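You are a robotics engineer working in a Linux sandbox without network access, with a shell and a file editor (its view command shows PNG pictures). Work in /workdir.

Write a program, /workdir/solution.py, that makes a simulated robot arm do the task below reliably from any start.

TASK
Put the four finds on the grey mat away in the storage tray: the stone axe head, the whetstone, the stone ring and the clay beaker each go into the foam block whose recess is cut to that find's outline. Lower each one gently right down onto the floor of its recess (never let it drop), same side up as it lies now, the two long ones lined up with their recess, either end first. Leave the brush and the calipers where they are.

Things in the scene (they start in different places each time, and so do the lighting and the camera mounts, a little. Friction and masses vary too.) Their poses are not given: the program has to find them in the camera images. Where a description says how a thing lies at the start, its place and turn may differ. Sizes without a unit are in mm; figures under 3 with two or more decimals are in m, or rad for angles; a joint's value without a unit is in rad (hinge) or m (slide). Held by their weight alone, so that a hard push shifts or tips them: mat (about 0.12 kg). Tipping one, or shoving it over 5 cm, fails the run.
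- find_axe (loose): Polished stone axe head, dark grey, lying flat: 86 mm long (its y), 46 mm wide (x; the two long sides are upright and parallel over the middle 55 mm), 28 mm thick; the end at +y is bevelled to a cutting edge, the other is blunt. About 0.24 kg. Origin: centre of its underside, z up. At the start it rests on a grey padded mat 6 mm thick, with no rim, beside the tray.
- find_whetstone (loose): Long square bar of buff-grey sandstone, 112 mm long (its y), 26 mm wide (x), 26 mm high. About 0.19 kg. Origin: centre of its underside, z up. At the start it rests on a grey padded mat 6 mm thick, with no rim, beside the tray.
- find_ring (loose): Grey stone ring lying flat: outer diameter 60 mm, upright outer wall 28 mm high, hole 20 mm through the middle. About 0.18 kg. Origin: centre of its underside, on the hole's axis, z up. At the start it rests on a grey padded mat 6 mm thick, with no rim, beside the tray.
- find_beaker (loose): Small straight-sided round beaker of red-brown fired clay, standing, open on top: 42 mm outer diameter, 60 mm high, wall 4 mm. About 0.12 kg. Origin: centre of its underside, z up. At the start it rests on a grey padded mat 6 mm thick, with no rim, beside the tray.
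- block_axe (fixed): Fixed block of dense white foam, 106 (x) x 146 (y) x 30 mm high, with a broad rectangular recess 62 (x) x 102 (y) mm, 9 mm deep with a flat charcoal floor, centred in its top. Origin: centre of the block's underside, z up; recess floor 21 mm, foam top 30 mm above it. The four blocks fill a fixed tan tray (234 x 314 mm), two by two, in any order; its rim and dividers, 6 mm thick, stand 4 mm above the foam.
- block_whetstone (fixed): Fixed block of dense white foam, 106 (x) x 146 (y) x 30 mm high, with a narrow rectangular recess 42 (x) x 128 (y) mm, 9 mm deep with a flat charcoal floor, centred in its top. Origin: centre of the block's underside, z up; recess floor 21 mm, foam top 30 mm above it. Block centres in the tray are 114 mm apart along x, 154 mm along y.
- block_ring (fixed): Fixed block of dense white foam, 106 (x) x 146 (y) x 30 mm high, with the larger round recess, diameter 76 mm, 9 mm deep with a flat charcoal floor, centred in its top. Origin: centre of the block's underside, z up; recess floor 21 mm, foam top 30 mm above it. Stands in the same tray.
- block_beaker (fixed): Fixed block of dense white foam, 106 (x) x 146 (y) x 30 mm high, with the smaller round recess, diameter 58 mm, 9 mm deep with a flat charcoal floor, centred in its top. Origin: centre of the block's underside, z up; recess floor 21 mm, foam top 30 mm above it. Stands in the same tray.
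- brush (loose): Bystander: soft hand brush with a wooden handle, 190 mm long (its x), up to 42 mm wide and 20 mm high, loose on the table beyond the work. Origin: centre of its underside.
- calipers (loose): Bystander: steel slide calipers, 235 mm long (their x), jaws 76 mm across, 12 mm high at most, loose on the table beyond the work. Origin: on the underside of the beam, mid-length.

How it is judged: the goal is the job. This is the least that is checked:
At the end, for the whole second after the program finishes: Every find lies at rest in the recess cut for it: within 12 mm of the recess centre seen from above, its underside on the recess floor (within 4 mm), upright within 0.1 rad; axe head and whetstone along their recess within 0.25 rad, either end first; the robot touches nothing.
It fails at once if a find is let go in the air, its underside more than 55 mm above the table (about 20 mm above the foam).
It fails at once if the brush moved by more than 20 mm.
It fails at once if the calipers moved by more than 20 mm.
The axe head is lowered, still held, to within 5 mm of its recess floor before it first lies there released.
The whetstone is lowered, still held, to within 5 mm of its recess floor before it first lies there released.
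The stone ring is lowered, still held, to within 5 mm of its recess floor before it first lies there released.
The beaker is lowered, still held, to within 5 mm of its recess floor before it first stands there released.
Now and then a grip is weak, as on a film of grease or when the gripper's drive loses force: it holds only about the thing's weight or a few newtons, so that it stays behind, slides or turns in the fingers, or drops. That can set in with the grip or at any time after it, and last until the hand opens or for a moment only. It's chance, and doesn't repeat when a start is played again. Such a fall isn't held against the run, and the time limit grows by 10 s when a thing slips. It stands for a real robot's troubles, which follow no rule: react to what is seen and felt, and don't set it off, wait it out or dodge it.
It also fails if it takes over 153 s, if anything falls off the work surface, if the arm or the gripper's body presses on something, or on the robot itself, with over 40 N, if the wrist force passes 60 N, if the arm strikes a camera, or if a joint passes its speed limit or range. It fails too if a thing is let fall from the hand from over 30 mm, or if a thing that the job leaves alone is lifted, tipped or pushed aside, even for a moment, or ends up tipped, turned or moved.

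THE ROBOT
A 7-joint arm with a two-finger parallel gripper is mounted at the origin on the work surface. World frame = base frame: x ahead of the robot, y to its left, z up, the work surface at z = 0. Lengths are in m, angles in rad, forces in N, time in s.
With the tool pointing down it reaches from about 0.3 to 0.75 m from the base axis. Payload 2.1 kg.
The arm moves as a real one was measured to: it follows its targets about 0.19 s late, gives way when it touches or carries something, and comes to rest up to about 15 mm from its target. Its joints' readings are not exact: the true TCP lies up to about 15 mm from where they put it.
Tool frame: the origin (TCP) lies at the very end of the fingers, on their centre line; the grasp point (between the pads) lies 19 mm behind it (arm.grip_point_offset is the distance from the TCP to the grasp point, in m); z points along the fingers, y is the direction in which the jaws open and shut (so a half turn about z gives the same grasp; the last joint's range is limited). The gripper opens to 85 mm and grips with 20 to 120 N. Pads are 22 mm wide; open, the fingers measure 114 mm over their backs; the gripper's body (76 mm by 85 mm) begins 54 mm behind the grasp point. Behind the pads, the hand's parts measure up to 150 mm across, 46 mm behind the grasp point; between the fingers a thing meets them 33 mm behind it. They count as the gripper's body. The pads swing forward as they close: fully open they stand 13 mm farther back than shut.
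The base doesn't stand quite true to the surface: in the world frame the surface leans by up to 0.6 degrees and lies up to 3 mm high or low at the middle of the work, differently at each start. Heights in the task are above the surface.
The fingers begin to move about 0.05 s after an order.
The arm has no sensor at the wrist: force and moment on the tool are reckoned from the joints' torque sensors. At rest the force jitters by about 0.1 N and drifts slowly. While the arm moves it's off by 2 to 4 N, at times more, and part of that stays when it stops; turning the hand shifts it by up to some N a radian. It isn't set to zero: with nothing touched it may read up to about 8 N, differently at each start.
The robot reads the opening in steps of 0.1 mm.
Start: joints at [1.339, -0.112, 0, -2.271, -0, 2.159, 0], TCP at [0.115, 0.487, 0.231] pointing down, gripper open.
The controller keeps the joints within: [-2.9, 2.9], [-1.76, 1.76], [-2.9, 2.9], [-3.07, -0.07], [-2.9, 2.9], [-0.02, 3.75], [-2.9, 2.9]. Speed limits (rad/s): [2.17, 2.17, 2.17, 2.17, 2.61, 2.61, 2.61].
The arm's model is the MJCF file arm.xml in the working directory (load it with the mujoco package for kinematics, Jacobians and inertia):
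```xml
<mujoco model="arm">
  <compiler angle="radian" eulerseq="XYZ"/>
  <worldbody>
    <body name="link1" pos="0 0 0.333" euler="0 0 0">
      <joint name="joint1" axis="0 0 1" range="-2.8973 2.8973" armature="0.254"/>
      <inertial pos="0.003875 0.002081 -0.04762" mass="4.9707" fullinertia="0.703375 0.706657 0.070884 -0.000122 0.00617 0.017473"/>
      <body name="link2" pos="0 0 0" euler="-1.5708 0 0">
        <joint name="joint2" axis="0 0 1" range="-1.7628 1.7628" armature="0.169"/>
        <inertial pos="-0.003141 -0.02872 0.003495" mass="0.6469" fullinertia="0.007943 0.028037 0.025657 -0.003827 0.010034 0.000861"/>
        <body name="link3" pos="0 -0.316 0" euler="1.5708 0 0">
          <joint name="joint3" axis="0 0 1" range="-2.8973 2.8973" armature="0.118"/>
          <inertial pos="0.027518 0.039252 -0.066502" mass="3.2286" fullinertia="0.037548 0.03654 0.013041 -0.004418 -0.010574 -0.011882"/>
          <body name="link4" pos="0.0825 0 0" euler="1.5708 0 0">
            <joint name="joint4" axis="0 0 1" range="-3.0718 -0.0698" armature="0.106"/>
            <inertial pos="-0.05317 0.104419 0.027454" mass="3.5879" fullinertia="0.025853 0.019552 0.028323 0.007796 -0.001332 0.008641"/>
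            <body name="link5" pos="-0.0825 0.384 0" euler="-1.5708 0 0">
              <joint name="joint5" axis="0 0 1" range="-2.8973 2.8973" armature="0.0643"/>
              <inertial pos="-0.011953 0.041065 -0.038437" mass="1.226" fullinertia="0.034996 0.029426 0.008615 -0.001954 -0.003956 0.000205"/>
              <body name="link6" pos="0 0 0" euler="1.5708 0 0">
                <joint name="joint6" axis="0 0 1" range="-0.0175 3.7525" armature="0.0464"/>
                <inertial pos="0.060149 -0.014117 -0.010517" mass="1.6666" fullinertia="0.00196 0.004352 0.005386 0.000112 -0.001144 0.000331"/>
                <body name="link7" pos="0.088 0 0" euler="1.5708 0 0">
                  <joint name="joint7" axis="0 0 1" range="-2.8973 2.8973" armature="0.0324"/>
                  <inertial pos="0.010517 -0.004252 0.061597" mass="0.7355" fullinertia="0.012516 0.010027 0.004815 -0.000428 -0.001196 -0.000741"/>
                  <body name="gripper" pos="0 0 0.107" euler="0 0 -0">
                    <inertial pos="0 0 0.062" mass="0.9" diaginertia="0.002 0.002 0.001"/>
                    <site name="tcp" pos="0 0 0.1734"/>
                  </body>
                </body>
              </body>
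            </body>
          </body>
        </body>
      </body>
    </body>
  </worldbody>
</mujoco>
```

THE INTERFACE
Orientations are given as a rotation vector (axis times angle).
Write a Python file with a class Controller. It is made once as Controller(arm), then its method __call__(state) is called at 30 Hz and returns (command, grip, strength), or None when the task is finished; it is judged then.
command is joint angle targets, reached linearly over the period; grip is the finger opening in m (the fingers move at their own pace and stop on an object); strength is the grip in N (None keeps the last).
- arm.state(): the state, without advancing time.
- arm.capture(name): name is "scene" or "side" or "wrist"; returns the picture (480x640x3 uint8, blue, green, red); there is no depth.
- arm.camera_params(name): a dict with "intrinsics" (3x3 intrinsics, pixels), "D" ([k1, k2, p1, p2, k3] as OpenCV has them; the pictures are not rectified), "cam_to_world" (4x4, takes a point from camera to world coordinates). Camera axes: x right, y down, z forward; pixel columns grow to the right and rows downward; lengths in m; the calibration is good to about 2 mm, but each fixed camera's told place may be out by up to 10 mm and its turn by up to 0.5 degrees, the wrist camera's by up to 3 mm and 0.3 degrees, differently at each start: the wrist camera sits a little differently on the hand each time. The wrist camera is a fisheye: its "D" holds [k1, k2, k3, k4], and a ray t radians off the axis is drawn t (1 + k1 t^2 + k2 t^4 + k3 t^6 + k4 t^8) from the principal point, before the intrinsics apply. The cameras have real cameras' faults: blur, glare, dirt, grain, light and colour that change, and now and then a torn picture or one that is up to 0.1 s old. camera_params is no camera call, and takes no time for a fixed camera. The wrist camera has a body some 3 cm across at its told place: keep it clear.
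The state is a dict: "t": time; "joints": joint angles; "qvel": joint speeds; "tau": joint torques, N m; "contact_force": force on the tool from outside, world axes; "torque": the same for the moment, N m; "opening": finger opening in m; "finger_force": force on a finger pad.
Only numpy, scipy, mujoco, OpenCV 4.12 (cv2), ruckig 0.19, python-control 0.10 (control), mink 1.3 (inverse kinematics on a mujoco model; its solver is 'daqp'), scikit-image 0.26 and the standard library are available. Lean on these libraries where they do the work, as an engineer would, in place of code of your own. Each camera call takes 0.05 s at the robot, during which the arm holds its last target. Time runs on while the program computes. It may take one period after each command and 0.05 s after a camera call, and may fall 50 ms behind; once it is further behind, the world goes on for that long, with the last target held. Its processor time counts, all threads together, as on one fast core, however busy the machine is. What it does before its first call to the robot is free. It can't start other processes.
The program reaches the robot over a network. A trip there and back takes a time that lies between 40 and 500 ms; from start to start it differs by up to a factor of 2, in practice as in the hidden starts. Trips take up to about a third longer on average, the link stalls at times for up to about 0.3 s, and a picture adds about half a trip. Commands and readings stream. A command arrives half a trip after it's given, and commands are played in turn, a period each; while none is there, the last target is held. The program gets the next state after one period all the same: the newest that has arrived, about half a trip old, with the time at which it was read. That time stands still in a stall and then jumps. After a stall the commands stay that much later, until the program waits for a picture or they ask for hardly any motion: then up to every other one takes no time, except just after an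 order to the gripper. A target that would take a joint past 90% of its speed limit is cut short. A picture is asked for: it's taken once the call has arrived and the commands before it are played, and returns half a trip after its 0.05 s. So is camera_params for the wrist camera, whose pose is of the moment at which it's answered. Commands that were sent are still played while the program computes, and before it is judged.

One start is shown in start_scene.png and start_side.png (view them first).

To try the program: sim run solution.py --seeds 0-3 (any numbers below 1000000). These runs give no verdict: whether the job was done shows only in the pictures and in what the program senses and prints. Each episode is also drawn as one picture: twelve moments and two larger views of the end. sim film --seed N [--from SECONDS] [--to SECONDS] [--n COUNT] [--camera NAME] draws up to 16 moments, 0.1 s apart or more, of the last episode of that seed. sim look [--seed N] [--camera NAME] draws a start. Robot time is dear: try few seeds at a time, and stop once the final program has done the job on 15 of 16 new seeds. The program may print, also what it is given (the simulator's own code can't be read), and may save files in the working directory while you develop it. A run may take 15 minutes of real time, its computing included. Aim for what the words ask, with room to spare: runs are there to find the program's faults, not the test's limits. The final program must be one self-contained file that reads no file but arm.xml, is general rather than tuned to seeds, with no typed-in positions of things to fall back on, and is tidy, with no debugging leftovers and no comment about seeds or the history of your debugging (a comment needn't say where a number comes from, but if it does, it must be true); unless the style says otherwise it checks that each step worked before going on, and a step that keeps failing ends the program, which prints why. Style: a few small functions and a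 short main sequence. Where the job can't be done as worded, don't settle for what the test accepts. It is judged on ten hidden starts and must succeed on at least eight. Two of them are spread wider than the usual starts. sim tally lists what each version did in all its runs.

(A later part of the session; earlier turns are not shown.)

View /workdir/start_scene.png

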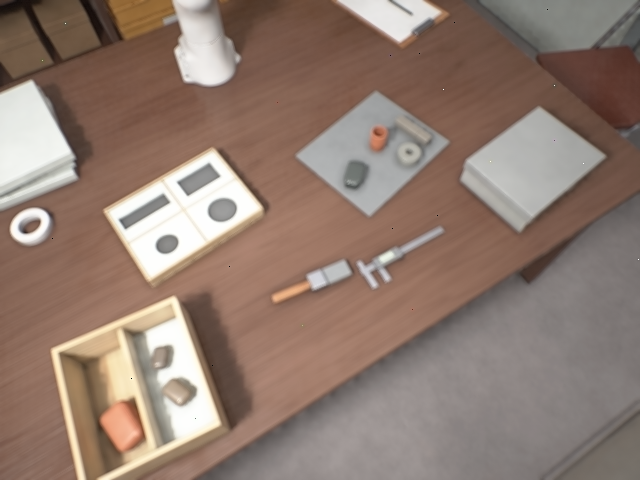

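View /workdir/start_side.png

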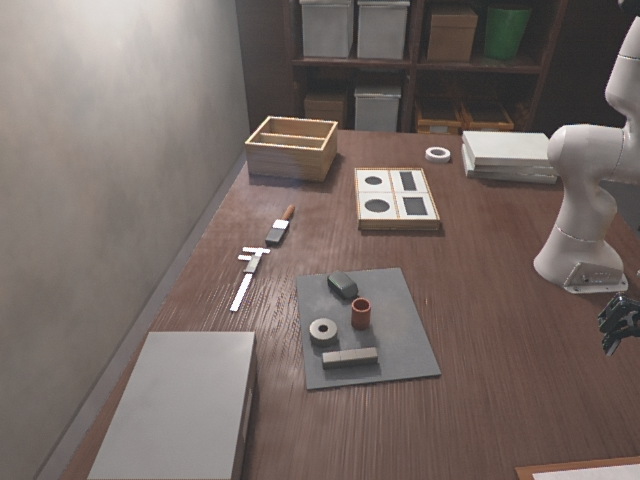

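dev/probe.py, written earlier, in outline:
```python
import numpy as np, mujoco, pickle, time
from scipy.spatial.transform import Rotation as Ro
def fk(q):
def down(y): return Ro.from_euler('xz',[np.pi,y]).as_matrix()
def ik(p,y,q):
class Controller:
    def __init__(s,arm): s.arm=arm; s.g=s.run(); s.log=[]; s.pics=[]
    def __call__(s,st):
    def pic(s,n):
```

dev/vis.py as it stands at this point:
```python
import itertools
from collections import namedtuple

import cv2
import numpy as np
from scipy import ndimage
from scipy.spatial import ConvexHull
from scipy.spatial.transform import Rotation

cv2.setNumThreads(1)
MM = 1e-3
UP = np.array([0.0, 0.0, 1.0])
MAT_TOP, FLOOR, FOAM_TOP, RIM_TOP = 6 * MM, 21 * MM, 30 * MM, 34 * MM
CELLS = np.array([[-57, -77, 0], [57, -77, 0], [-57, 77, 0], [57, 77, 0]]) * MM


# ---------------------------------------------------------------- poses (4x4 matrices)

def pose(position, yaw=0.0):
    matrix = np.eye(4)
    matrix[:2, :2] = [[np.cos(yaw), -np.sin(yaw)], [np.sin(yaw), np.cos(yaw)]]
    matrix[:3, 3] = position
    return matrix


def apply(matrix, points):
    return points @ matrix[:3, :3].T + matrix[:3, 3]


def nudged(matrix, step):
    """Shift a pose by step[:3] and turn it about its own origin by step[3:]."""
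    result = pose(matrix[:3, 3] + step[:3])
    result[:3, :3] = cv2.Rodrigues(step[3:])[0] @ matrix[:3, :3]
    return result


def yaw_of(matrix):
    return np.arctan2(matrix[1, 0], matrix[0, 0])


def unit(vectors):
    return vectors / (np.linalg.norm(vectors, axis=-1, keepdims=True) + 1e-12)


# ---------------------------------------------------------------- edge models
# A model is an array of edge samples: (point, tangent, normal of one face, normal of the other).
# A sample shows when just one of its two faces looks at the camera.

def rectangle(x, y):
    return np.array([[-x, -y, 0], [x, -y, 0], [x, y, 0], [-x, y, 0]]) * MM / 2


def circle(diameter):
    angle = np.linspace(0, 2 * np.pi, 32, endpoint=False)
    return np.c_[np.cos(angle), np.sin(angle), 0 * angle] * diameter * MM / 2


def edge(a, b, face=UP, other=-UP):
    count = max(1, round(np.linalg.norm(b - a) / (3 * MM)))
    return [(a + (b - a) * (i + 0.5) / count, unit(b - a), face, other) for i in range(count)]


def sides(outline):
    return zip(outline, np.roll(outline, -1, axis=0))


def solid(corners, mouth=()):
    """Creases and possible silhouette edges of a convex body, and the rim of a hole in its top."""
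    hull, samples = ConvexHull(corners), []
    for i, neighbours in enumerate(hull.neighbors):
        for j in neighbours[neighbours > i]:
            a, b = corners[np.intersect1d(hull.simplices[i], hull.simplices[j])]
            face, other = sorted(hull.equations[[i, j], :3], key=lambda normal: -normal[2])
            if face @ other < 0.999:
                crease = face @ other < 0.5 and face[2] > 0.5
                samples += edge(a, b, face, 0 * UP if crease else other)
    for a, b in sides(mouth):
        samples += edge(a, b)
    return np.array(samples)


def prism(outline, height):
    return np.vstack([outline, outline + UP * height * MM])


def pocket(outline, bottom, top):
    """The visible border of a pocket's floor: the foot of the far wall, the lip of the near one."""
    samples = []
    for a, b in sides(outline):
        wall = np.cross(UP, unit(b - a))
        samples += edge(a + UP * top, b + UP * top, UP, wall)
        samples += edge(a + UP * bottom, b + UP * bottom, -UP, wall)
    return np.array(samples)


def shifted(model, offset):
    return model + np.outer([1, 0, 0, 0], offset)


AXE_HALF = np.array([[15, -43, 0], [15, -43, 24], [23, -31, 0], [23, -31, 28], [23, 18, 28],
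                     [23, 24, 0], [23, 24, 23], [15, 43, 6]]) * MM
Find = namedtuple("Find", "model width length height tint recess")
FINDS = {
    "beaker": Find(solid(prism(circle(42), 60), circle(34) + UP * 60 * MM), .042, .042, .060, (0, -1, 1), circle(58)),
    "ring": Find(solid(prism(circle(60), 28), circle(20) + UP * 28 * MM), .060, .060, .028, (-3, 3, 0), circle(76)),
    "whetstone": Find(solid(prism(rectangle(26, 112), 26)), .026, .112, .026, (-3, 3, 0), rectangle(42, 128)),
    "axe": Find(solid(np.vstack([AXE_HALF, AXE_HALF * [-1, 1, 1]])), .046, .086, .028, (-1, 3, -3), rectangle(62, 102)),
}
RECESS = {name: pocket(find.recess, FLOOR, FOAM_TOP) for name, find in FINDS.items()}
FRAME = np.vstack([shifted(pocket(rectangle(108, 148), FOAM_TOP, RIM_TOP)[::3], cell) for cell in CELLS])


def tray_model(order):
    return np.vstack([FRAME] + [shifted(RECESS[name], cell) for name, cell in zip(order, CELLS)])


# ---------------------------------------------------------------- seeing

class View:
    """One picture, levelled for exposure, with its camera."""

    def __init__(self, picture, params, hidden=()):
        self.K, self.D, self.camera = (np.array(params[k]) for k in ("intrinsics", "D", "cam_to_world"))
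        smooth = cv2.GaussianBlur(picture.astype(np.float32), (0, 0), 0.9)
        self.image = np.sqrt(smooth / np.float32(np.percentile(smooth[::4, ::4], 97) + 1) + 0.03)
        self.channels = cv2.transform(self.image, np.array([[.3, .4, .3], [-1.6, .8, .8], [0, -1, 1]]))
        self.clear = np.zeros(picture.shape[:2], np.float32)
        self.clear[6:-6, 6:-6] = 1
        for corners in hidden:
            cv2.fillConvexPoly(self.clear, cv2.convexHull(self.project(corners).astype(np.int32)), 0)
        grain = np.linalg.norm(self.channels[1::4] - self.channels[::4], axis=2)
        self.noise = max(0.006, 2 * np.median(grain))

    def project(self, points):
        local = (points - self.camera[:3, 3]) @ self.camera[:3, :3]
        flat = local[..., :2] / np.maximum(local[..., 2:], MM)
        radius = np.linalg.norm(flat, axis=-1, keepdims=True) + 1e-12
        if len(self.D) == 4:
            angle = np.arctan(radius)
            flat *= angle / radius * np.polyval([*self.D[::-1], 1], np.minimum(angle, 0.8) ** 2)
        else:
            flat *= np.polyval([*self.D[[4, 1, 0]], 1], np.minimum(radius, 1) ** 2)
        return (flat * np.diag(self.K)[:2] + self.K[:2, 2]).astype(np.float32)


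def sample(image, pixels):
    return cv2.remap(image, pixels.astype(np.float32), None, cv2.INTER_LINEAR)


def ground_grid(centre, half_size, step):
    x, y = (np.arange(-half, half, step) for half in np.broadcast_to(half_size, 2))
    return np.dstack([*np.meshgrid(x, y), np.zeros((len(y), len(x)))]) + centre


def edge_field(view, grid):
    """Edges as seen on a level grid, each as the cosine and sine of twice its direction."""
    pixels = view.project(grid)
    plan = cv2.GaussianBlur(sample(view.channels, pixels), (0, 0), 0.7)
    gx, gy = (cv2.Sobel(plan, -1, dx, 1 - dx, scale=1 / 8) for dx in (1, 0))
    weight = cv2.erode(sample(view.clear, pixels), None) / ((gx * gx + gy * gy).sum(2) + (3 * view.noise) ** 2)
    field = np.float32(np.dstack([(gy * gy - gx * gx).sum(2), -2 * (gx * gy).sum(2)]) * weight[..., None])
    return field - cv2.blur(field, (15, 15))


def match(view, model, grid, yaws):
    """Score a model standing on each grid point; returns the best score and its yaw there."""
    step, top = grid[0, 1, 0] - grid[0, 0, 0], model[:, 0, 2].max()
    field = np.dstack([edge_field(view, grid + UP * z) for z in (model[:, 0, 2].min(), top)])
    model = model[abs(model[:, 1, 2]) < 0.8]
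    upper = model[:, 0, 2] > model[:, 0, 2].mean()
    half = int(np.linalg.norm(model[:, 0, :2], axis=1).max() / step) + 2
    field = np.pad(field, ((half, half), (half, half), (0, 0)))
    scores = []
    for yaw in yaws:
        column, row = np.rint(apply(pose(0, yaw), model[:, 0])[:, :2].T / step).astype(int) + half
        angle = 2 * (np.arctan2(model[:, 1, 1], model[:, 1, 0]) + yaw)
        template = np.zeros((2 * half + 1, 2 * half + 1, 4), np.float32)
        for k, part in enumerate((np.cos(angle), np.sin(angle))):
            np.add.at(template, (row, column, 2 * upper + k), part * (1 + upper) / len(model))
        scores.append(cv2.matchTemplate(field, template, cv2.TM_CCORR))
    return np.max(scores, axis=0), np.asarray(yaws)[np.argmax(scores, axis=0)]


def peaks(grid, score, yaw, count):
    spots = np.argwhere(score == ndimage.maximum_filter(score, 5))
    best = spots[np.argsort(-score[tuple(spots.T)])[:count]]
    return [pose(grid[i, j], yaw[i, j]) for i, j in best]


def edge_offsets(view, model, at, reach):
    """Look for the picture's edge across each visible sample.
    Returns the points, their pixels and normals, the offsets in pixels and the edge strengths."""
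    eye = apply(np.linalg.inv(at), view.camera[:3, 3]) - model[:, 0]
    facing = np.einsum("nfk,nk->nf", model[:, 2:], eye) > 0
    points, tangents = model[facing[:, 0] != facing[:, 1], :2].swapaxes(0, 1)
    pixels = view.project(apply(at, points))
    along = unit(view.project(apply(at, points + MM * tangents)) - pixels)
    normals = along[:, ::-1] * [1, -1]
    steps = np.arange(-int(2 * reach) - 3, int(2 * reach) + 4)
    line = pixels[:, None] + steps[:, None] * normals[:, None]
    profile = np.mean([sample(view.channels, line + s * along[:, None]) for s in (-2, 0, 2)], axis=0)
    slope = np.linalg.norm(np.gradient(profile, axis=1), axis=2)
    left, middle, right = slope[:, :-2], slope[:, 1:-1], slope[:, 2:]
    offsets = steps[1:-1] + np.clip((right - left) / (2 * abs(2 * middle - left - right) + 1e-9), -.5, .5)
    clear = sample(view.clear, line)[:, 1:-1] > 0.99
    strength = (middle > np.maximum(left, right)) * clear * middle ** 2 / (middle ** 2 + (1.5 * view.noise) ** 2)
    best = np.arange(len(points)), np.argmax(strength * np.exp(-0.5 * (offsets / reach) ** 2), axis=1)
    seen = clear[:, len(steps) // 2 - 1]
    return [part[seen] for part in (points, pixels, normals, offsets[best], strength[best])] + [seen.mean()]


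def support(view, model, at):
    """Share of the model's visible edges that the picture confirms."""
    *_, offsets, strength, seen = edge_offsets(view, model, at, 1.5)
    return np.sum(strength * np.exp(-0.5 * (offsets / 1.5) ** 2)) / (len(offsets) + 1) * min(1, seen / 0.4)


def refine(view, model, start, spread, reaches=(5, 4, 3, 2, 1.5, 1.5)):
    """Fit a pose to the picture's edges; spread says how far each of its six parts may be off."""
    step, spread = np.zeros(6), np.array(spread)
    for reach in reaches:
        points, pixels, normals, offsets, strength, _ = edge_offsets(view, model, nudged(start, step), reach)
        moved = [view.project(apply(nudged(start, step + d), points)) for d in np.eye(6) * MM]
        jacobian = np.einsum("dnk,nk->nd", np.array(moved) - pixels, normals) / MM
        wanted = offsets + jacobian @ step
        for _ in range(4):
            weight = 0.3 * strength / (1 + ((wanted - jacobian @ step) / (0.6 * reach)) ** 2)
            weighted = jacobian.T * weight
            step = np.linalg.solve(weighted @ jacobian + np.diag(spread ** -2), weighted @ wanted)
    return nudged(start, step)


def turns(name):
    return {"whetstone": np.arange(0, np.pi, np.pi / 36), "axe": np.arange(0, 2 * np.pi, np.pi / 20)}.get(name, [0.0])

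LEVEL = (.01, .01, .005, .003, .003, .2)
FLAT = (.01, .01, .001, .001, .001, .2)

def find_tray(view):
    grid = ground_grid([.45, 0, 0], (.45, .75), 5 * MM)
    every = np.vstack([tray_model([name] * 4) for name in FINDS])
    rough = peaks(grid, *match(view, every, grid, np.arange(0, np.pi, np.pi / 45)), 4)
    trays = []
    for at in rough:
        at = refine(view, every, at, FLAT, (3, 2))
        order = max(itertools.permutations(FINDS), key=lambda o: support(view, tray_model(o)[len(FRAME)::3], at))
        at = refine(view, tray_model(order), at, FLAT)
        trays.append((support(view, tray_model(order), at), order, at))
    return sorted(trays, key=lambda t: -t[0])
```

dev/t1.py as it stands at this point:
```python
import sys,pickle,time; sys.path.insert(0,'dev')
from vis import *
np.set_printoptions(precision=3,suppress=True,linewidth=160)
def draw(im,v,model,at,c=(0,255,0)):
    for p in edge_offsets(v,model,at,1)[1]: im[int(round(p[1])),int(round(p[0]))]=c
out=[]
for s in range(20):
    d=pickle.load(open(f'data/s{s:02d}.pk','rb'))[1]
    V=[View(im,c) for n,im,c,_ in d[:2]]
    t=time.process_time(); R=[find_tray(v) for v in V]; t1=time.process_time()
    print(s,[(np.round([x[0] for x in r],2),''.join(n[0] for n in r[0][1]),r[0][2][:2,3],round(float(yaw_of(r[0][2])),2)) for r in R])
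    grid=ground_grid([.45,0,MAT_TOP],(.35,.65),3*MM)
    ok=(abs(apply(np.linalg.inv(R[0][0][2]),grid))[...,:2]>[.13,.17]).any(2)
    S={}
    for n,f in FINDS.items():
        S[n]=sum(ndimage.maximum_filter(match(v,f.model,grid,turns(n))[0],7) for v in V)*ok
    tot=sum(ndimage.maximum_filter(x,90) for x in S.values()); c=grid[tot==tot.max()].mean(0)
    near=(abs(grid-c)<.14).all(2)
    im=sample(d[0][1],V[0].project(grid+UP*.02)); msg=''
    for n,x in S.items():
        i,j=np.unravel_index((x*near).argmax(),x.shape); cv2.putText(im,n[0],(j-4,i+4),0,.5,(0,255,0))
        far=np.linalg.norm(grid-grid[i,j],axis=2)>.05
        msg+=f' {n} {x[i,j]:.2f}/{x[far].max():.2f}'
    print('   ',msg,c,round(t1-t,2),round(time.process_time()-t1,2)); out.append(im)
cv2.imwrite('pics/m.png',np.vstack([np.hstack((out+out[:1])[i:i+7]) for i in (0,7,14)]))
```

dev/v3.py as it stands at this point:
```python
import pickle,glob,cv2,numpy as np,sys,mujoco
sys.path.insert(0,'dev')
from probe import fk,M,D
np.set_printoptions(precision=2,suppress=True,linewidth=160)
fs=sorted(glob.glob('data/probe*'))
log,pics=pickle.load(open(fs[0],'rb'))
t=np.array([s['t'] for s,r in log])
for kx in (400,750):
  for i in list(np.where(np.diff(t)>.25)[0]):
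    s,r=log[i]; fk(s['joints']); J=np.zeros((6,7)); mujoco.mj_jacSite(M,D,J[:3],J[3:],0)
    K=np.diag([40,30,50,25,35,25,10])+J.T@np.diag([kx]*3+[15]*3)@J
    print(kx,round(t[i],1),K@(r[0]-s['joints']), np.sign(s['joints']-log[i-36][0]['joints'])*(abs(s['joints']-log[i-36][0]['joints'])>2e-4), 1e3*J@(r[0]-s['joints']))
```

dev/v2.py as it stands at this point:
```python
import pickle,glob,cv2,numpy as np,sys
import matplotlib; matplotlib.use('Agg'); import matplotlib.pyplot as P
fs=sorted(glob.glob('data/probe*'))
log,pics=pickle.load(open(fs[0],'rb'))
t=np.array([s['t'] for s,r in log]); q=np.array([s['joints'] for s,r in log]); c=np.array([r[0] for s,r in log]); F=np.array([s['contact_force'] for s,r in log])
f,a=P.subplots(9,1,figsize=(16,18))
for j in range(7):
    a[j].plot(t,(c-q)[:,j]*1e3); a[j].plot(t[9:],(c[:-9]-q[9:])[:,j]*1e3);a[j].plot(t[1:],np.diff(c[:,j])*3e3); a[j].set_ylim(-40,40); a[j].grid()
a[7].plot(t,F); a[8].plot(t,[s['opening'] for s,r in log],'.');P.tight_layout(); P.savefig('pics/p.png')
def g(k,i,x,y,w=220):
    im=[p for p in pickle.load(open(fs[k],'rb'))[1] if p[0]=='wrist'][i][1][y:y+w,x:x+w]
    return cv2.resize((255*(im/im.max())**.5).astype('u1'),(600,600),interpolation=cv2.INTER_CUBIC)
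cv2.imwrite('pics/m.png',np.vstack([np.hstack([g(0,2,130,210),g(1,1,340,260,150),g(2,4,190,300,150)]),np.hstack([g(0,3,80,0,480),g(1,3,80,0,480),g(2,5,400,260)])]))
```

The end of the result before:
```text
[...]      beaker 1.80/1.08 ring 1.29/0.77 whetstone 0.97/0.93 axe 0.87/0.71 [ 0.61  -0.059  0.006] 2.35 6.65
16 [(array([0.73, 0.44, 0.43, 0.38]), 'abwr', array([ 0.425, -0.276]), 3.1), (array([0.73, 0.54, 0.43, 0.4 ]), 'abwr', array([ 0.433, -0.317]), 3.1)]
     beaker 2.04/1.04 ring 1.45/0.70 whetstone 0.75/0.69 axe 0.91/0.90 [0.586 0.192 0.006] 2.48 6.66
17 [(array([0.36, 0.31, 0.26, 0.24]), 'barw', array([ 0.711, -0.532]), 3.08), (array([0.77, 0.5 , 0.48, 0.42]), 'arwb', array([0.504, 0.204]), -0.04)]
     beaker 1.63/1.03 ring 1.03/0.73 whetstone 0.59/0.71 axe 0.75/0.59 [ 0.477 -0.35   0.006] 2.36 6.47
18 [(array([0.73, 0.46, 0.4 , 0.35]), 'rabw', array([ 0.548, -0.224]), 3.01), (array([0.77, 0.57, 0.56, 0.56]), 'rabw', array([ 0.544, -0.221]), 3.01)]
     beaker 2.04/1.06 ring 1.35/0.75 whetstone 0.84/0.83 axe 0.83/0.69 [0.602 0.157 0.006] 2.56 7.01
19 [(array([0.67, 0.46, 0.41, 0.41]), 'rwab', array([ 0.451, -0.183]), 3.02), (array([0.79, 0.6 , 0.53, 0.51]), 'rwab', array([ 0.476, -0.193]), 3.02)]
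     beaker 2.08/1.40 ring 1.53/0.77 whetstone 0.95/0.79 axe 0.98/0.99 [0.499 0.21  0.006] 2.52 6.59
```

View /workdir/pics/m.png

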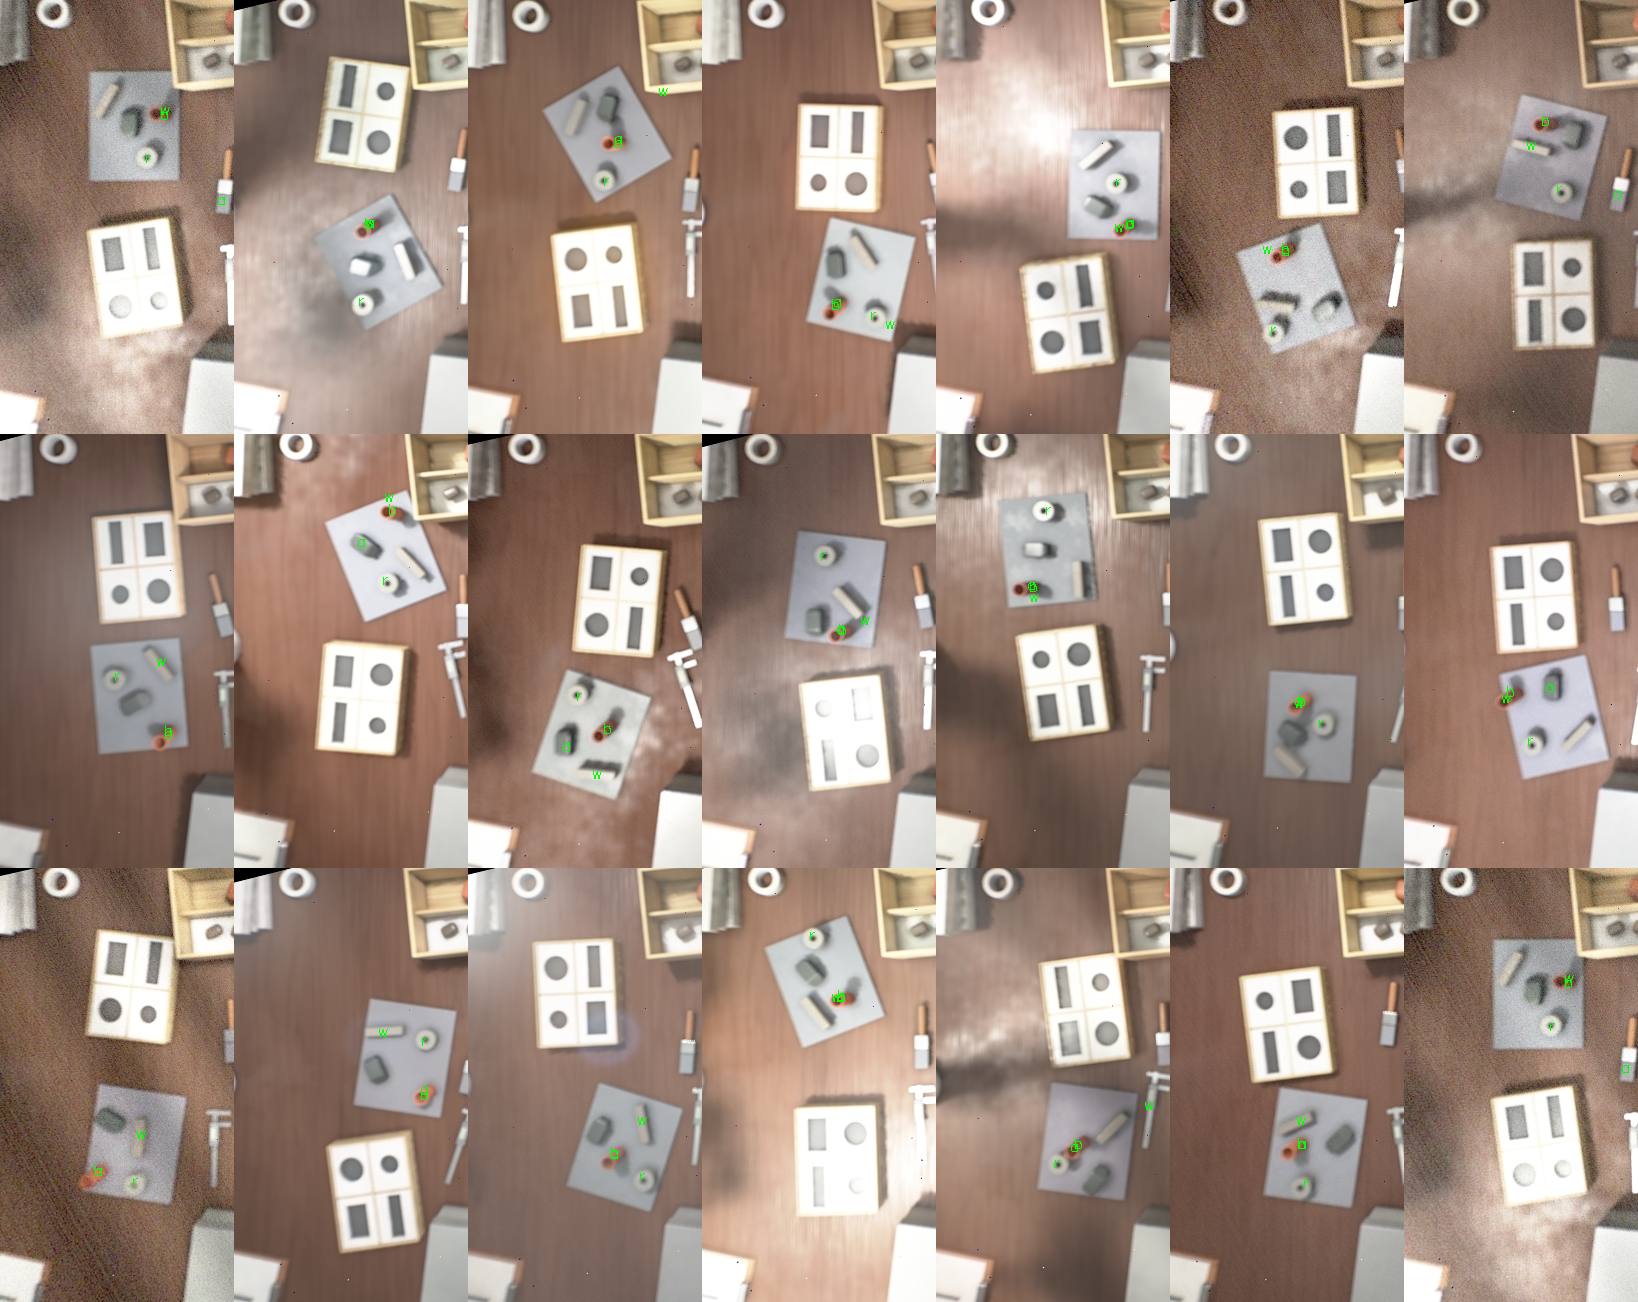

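```bash
cd /workdir; python - <<'E'
import re
s=open('dev/vis.py').read()
a=s.index('    def project(self'); b=s.index('def sample(')
s=s[:a]+'''    def project(self, points):
        local = ((points - self.camera[:3, 3]) @ self.camera[:3, :3]).reshape(-1, 1, 3)
        flat = np.clip(local[..., :2] / np.maximum(local[..., 2:], MM), -0.9, 0.9)
        if len(self.D) == 4:
            pixels = cv2.fisheye.distortPoints(flat, self.K, self.D)
        else:
            pixels = cv2.projectPoints(cv2.convertPointsToHomogeneous(flat), 0 * UP, 0 * UP, self.K, self.D)[0]
        return pixels.reshape(*points.shape[:-1], 2)


'''+s[b:]
a=s.index('def ground_grid'); b=s.index('def edge_field'); s=s[:a]+s[b:]
a=s.index('def match('); b=s.index('def edge_offsets')
s=s[:a]+'''def search(view, model, centre, span, step, yaws, count):
    """The best few level poses of a model within span of centre, by template matching."""
    half = int(np.linalg.norm(model[:, 0, :2], axis=1).max() / step) + 2
    x, y = (np.arange(-n, n + 1) * step for n in np.broadcast_to(span, 2) // step + half)
    grid = np.dstack([*np.meshgrid(x, y), np.zeros((len(y), len(x)))]) + centre
    model = model[abs(model[:, 1, 2]) < 0.8]
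    levels = model[:, 0, 2].min(), model[:, 0, 2].max()
    field = np.dstack([edge_field(view, grid + UP * z) for z in levels])
    upper = model[:, 0, 2] > np.mean(levels)
    scores = []
    for yaw in yaws:
        column, row = np.rint(apply(pose(0, yaw), model[:, 0])[:, :2].T / step).astype(int) + half
        angle = 2 * (np.arctan2(model[:, 1, 1], model[:, 1, 0]) + yaw)
        template = np.zeros((2 * half + 1, 2 * half + 1, 4), np.float32)
        for k, part in enumerate((np.cos(angle), np.sin(angle))):
            np.add.at(template, (row, column, 2 * upper + k), part * (1 + upper))
        scores.append(cv2.matchTemplate(field, template, cv2.TM_CCORR))
    score, turn = np.max(scores, axis=0), np.argmax(scores, axis=0)
    spots = peak_local_max(score, min_distance=2, num_peaks=count, exclude_border=False)
    return [pose(grid[i + half, j + half], yaws[turn[i, j]]) for i, j in spots] or [pose(centre)]


'''+s[b:]
s=s.replace('from scipy import ndimage\n','').replace('import Rotation\n','import Rotation\nfrom skimage.feature import peak_local_max\n')
s=s[:s.index('def turns')]+'''def turns(name):
    return {"whetstone": np.arange(0, np.pi, np.pi / 36), "axe": np.arange(0, 2 * np.pi, np.pi / 20)}.get(name, [0.0])

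LEVEL = (.01, .01, .005, .003, .003, .2)
FLAT = (.01, .01, .001, .001, .001, .2)
FREE = (.01, .01, .01, .01, .01, .05)
MAT = np.array([s for a, b in sides(rectangle(270, 330) + UP * MAT_TOP) for s in edge(a, b)])
PAD = solid(prism(rectangle(22, 7), 38) - UP * 38 * MM)
PAD = PAD[PAD[:,0,2]>-.012]
PADS = np.vstack([shifted(PAD, [0, side * 46.2 * MM, -13 * MM]) for side in (-1, 1)])

def tint(view, name, at):
    """How much a find's own colour stands out from its surroundings, from -1 to 1."""
    find = FINDS[name]
    rim = circle(1000) * [find.width, find.length, 0]
    inside, outside = (np.median(sample(view.image, view.project(apply(at, ring[None] + UP * find.height)))[0], axis=0)
                       for ring in (0.8 * rim, rim + circle(50)))
    return np.tanh(15 * (unit(inside) - unit(outside)) @ find.tint)

def locate(view, name, centre, span, spread):
    model = FINDS[name].model
    fits = [refine(view, model, at, spread) for at in search(view, model, centre, span, 2 * MM, turns(name), 8)]
    return sorted([(support(view, model, at)+.2*tint(view,name,at),support(view, model, at), at) for at in fits], key=lambda f: -f[0])

def hand_parts(opening):
    """Corners of boxes in the tool frame that cover the hand as the wrist camera sees it."""
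    y, z = opening / MM / 2 - 1.5, 2 - pad_setback(opening) / MM
    slabs = [[(13, y, y + 10, z), (13, y, y + 22, z - 40)],
             [(16, y - 1, y + 24, z - 36), (22, y - 2, y + 34, z - 48), (22, 6, 70, -92)],
             [(40, 0, 45, -74), (40, 0, 45, -90)]]
    return [np.array([(sx * x, sy * y, z) for x, *ys, z in slab for y in ys for sx in (-1, 1)]) * MM
            for slab in slabs for sy in (-1, 1)]

def pad_setback(opening):
    return 0.057 - np.sqrt(0.057 ** 2 - (opening / 2 - 0.006) ** 2)
'''
open('dev/vis.py','w').write(s)
E
cat > dev/t2.py <<'E'
import sys,pickle,time,glob; sys.path.insert(0,'dev')
from vis import *
from probe import fk
np.set_printoptions(precision=3,suppress=True,linewidth=160)
def draw(im,v,model,at,c=(0,255,0)):
    for p in edge_offsets(v,model,at,1)[1]: cv2.circle(im,tuple(np.rint(p).astype(int)),1,c,-1)
def H(st):
    p,R=fk(st['joints']); T=pose(p); T[:3,:3]=R; return T
A=[]
for s in range(20):
    d=pickle.load(open(f'data/s{s:02d}.pk','rb'))[1]
    V=[View(im,c) for n,im,c,_ in d]; t=time.process_time(); m=''
    for v in V[:2]:
        r=[refine(v,MAT,at,FLAT) for at in search(v,MAT,[.5,0,0],(.25,.55),.006,np.arange(0,np.pi,np.pi/45),3)]
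        sc=[support(v,MAT,a) for a in r]; m+=f'{np.array(sc)} {r[np.argmax(sc)][:2,3]} '
    h=H(d[2][3]); f=refine(V[2],PADS,h,(.003,.003,.003,1e-4,1e-4,1e-4),(8,6,4,3,2,1.5))
    e=(np.linalg.inv(h)@f)[:3,3]*1e3;A.append(e)
    print(s,m,round(time.process_time()-t,2),e,round(support(V[2],PADS,f),2))
print(np.median(A,0),np.mean(A,0))
out=[]
for f,im_,it in zip(sorted(glob.glob('data/probe*')),(1,1,4),(4,4,1)):
    W=[p for p in pickle.load(open(f,'rb'))[1] if p[0]=='wrist']
    for i in (im_,im_+1,7):
        n,im,c,st=W[i]; h=H(st); v=View(im,c,[apply(h,p) for p in hand_parts(st['opening'])])
        o=np.clip(v.image*220,0,255).astype('u1'); o[v.clear==0,0]=150
        if i!=7:
          for n in FINDS:
            t=time.process_time(); r=locate(v,n,[*h[:2,3],MAT_TOP],.17,LEVEL); draw(o,v,FINDS[n].model,r[0][2])
            print(i,n,r[0][2][:3,3],[(round(float(a),2),round(float(b),2),int(1e3*np.linalg.norm(c[:3,3]-r[0][2][:3,3]))) for a,b,c in r[:5]],round(time.process_time()-t,2))
          v=View(im,c);f=refine(v,PADS,h,(.003,.003,.003,1e-4,1e-4,1e-4),(8,6,4,3,2,1.5)); draw(o,v,PADS,f,(0,0,255)); print((np.linalg.inv(h)@f)[:3,3]*1e3,support(v,PADS,f))
        out.append(o)
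cv2.imwrite('pics/m.png',np.vstack([np.hstack(out[i:i+3]) for i in (0,3,6)]))
E
OMP_NUM_THREADS=1 python dev/t2.py
```

View /workdir/pics/m.png

```text
0 [0.653 0.533 0.408] [ 0.49  -0.273] [0.96  0.638 0.625] [ 0.501 -0.262]  0.92 [1.116 0.46  0.001] 0.5
1 [0.809 0.748 0.664] [0.518 0.145] [0.944 0.83  0.492] [0.512 0.146]  0.93 [2.569 2.8   0.   ] 0.45
2 [0.946 0.778 0.62 ] [ 0.504 -0.248] [0.958 0.646 0.592] [ 0.517 -0.235]  0.93 [2.457 1.219 0.   ] 0.73
3 [0.969 0.639 0.653] [0.564 0.197] [0.95  0.904 0.6  ] [0.561 0.204]  0.9 [0.05  1.561 0.   ] 0.57
4 [0.83  0.799 0.526] [ 0.624 -0.093] [0.849 0.656 0.634] [ 0.635 -0.09 ]  1.16 [-0.495  1.388  0.   ] 0.72
5 [0.689 0.633 0.621] [ 0.541 -0.161] [0.966 0.591 0.524] [0.469 0.231]  1.0 [-1.46   0.656 -0.   ] 0.67
6 [0.811 0.635 0.675] [ 0.528 -0.176] [0.925 0.749 0.591] [ 0.524 -0.175]  0.93 [0.034 0.64  0.   ] 0.51
7 [0.856 0.81  0.606] [0.507 0.143] [0.974 0.702 0.656] [0.516 0.138]  1.05 [0.136 2.423 0.   ] 0.65
8 [0.946 0.614 0.712] [ 0.542 -0.285] [0.928 0.867 0.619] [ 0.523 -0.295]  0.99 [ 0.704  2.794 -0.   ] 0.68
9 [0.925 0.835 0.474] [0.455 0.26 ] [0.861 0.531 0.543] [0.465 0.268]  1.1 [0.133 0.415 0.   ] 0.64
10 [0.927 0.702 0.638] [ 0.486 -0.183] [0.956 0.712 0.589] [ 0.483 -0.176]  1.14 [2.167 3.58  0.001] 0.68
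11 [0.806 0.728 0.8  ] [ 0.418 -0.304] [0.949 0.721 0.536] [ 0.437 -0.296]  1.19 [1.899 0.458 0.   ] 0.59
12 [0.905 0.731 0.461] [0.507 0.237] [0.909 0.77  0.692] [0.499 0.246]  0.95 [-0.532  1.768 -0.   ] 0.53
13 [0.948 0.818 0.529] [0.539 0.207] [0.94  0.736 0.661] [0.534 0.205]  0.79 [0.116 0.351 0.001] 0.52
14 [0.739 0.611 0.41 ] [0.492 0.186] [0.959 0.719 0.55 ] [0.501 0.18 ]  0.81 [1.429 0.859 0.001] 0.69
15 [0.967 0.728 0.521] [ 0.602 -0.076] [0.92  0.797 0.617] [ 0.594 -0.067]  0.8 [ 2.395  2.373 -0.   ] 0.5
16 [0.945 0.735 0.516] [0.557 0.196] [0.924 0.7   0.532] [0.559 0.179]  0.78 [1.589 2.175 0.   ] 0.59
17 [0.957 0.732 0.516] [ 0.454 -0.309] [0.837 0.646 0.635] [ 0.444 -0.317]  0.92 [0.971 0.382 0.   ] 0.72
18 [0.915 0.638 0.645] [0.542 0.178] [0.961 0.896 0.538] [0.533 0.184]  1.12 [1.801 1.047 0.   ] 0.59
19 [0.904 0.765 0.51 ] [0.525 0.195] [0.952 0.661 0.624] [0.547 0.192]  1.07 [0.738 3.198 0.   ] 0.62
[0.854 1.304 0.   ] [0.891 1.527 0.   ]
1 beaker [0.507 0.044 0.003] [(0.47, 0.27, 0), (0.33, 0.29, 220), (0.31, 0.27, 205), (0.28, 0.24, 208), (0.22, 0.22, 196)] 0.12
1 ring [0.505 0.257 0.011] [(0.92, 0.74, 0), (0.52, 0.32, 221), (0.4, 0.28, 115), (0.37, 0.26, 116), (0.17, 0.26, 24)] 0.13
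1 whetstone [0.394 0.141 0.005] [(0.52, 0.44, 0), (0.46, 0.42, 118), (0.45, 0.42, 138), (0.36, 0.42, 126), (0.29, 0.49, 168)] 0.5
1 axe [0.506 0.145 0.007] [(0.73, 0.53, 0), (0.63, 0.43, 150), (0.62, 0.42, 152), (0.61, 0.41, 136), (0.58, 0.38, 139)] 0.46
[1.355 3.273 0.   ] 0.5364454339014624
2 beaker [0.422 0.279 0.004] [(0.63, 0.43, 0), (0.59, 0.4, 43), (0.58, 0.38, 130), (0.52, 0.35, 79), (0.52, 0.44, 54)] 0.14
2 ring [0.411 0.27  0.006] [(0.58, 0.38, 0), (0.53, 0.4, 142), (0.49, 0.29, 92), (0.4, 0.32, 33), (0.34, 0.21, 134)] 0.15
2 whetstone [0.357 0.241 0.002] [(0.53, 0.73, 0), (0.45, 0.65, 17), (0.35, 0.55, 95), (0.35, 0.37, 75), (0.27, 0.4, 75)] 0.5
2 axe [0.378 0.101 0.008] [(0.52, 0.32, 0), (0.44, 0.24, 8), (0.42, 0.22, 19), (0.34, 0.53, 89), (0.28, 0.48, 166)] 0.34
[1.969 3.54  0.   ] 0.7806639875845828
1 beaker [0.467 0.106 0.007] [(0.94, 0.74, 0), (0.55, 0.35, 63), (0.53, 0.33, 15), (0.42, 0.35, 159), (0.41, 0.37, 222)] 0.07
1 ring [0.434 0.351 0.004] [(0.99, 0.81, 0), (0.58, 0.38, 257), (0.57, 0.37, 251), (0.57, 0.37, 272), (0.3, 0.25, 98)] 0.08
1 whetstone [0.437 0.27  0.003] [(0.95, 0.76, 0), (0.72, 0.55, 31), (0.63, 0.46, 15), (0.59, 0.47, 40), (0.5, 0.5, 236)] 0.42
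1 axe [0.426 0.26  0.006] [(0.35, 0.47, 0), (0.3, 0.43, 26), (0.27, 0.47, 185), (0.25, 0.45, 183), (0.23, 0.43, 157)] 0.58
[-1.139  0.773 -0.   ] 0.7519857254126522
2 beaker [0.463 0.108 0.008] [(0.81, 0.75, 0), (0.51, 0.31, 30), (0.38, 0.3, 49), (0.31, 0.31, 156), (0.25, 0.19, 217)] 0.13
2 ring [0.429 0.354 0.005] [(0.78, 0.58, 0), (0.57, 0.37, 248), (0.53, 0.36, 26), (0.47, 0.47, 257), (0.37, 0.27, 89)] 0.13
2 whetstone [0.432 0.277 0.01 ] [(0.74, 0.55, 0), (0.41, 0.28, 27), (0.38, 0.19, 41), (0.2, 0.39, 46), (0.19, 0.35, 27)] 0.52
2 axe [0.404 0.241 0.008] [(0.4, 0.36, 0), (0.39, 0.32, 22), (0.34, 0.49, 28), (0.32, 0.34, 6), (0.29, 0.24, 19)] 0.55
[-1.11   0.823 -0.   ] 0.6122738285380357
4 beaker [ 0.524 -0.28   0.006] [(0.37, 0.23, 0), (0.36, 0.27, 187), (0.32, 0.26, 197), (0.26, 0.19, 176), (0.22, 0.21, 137)] 0.12
4 ring [ 0.356 -0.147  0.009] [(0.25, 0.21, 0), (0.22, 0.2, 25), (0.22, 0.19, 37), (0.1, 0.11, 242), (-0.0, 0.17, 226)] 0.14
4 whetstone [ 0.422 -0.233  0.005] [(0.46, 0.48, 0), (0.46, 0.49, 9), (0.46, 0.5, 33), (0.45, 0.47, 0), (0.41, 0.5, 21)] 0.57
4 axe [ 0.398 -0.109  0.006] [(0.59, 0.41, 0), (0.59, 0.41, 1), (0.56, 0.4, 233), (0.56, 0.4, 232), (0.49, 0.33, 243)] 0.58
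[ 0.507  0.522 -0.   ] 0.6205607822949197
5 beaker [ 0.379 -0.207  0.007] [(0.24, 0.18, 0), (0.21, 0.14, 29), (0.2, 0.21, 137), (0.19, 0.19, 16), (0.18, 0.15, 15)] 0.08
5 ring [ 0.358 -0.166  0.003] [(0.19, 0.21, 0), (0.02, 0.11, 122), (0.01, 0.17, 142), (-0.01, 0.19, 219), (-0.02, 0.16, 69)] 0.12
5 whetstone [ 0.432 -0.275  0.004] [(0.29, 0.27, 0), (0.29, 0.27, 23), (0.29, 0.27, 9), (0.27, 0.31, 32), (0.25, 0.26, 17)] 0.44
5 axe [ 0.456 -0.327  0.007] [(0.52, 0.35, 0), (0.49, 0.35, 2), (0.46, 0.28, 233), (0.46, 0.29, 14), (0.41, 0.23, 246)] 0.46
[0.433 0.463 0.001] 0.5551526765133578
```

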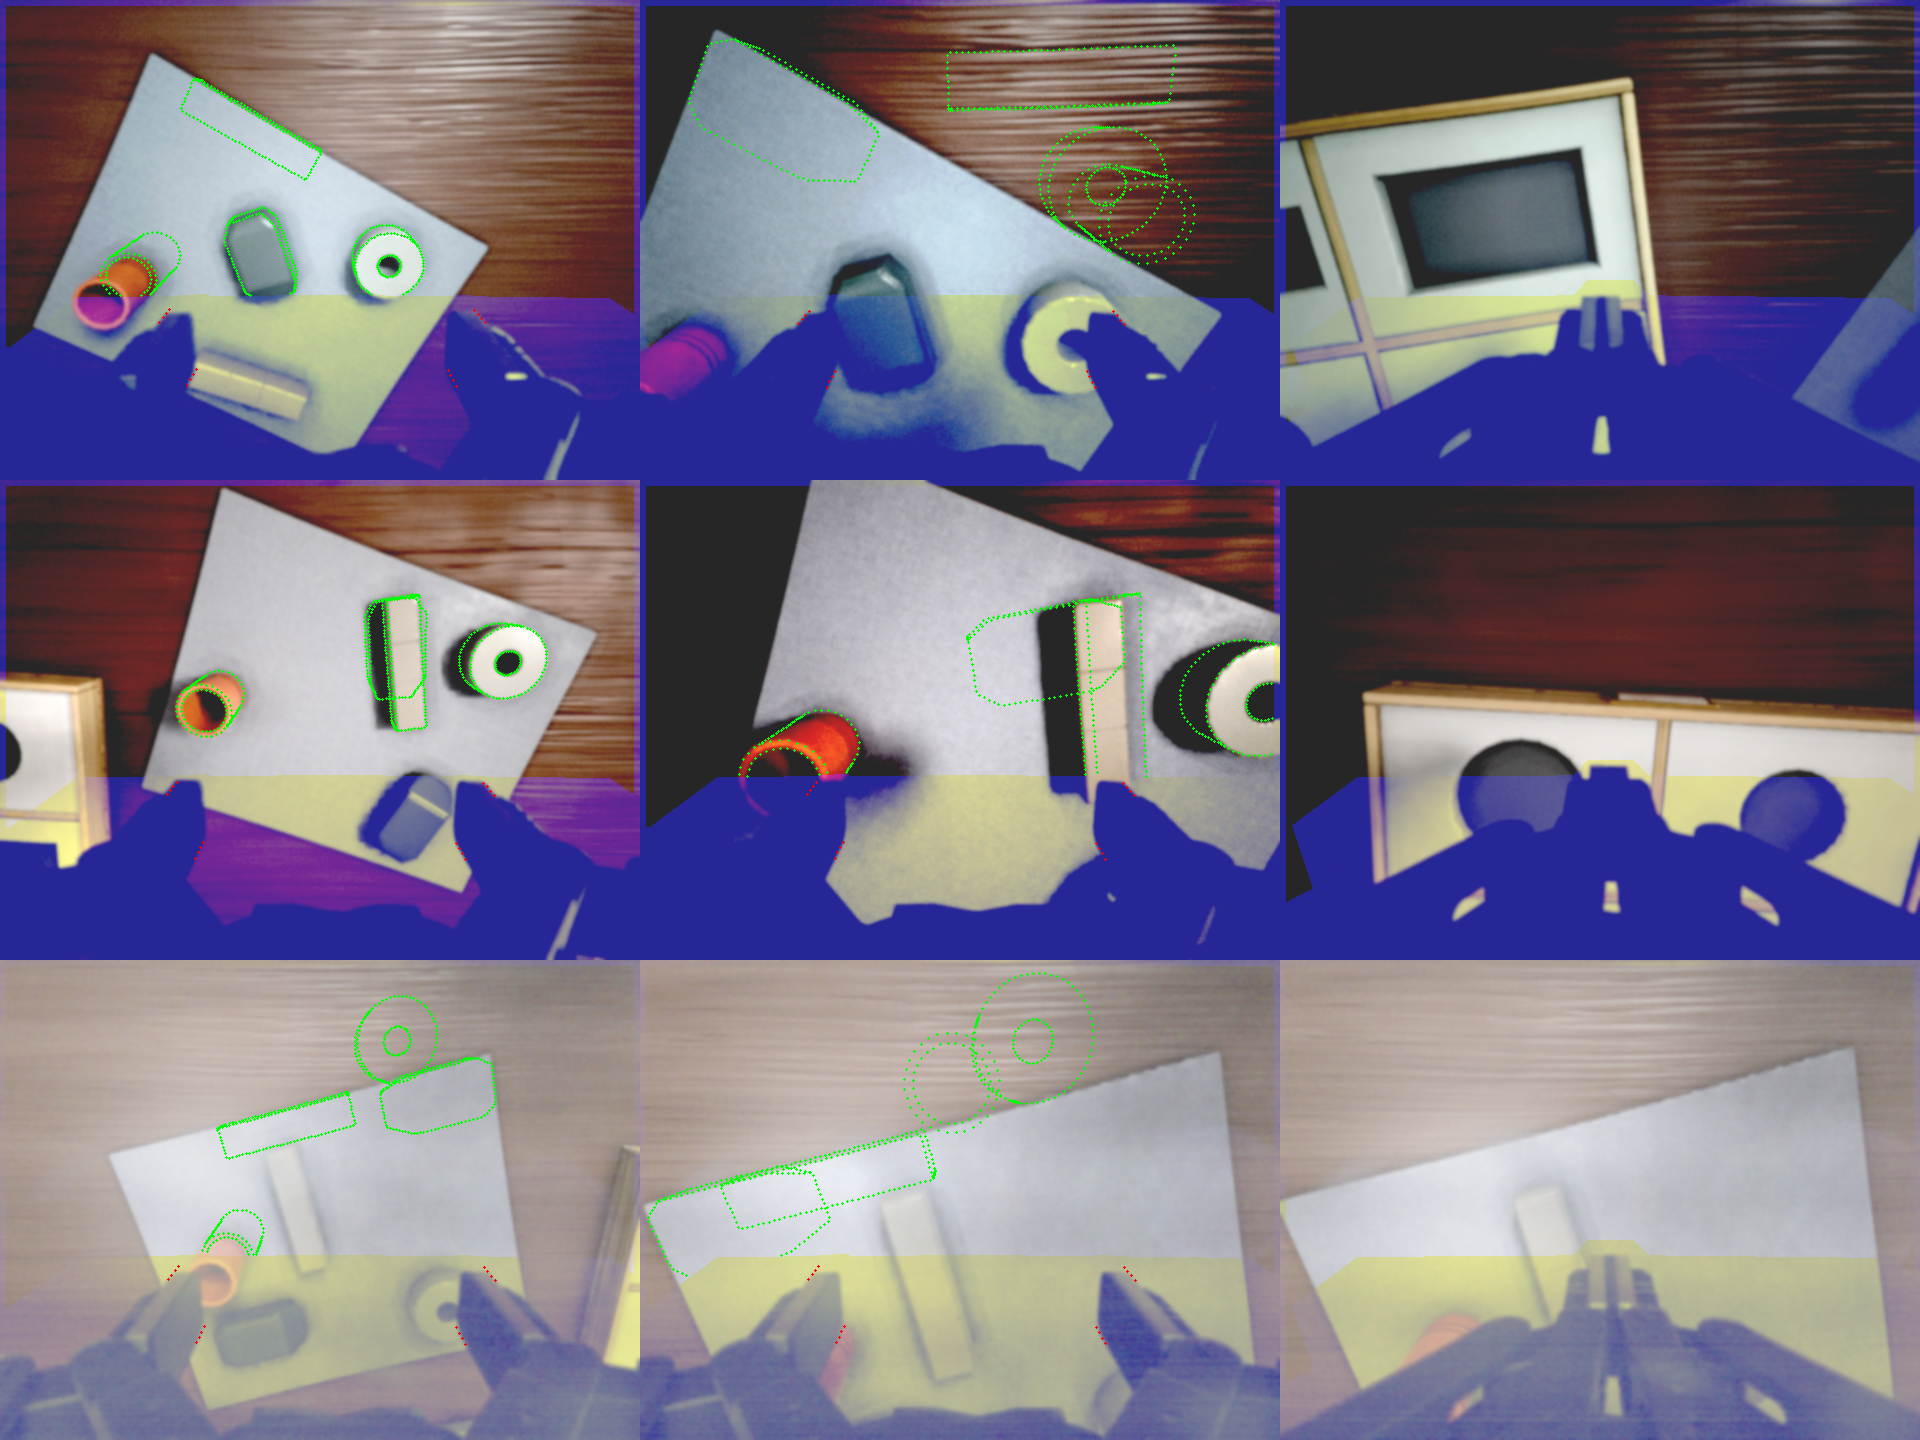

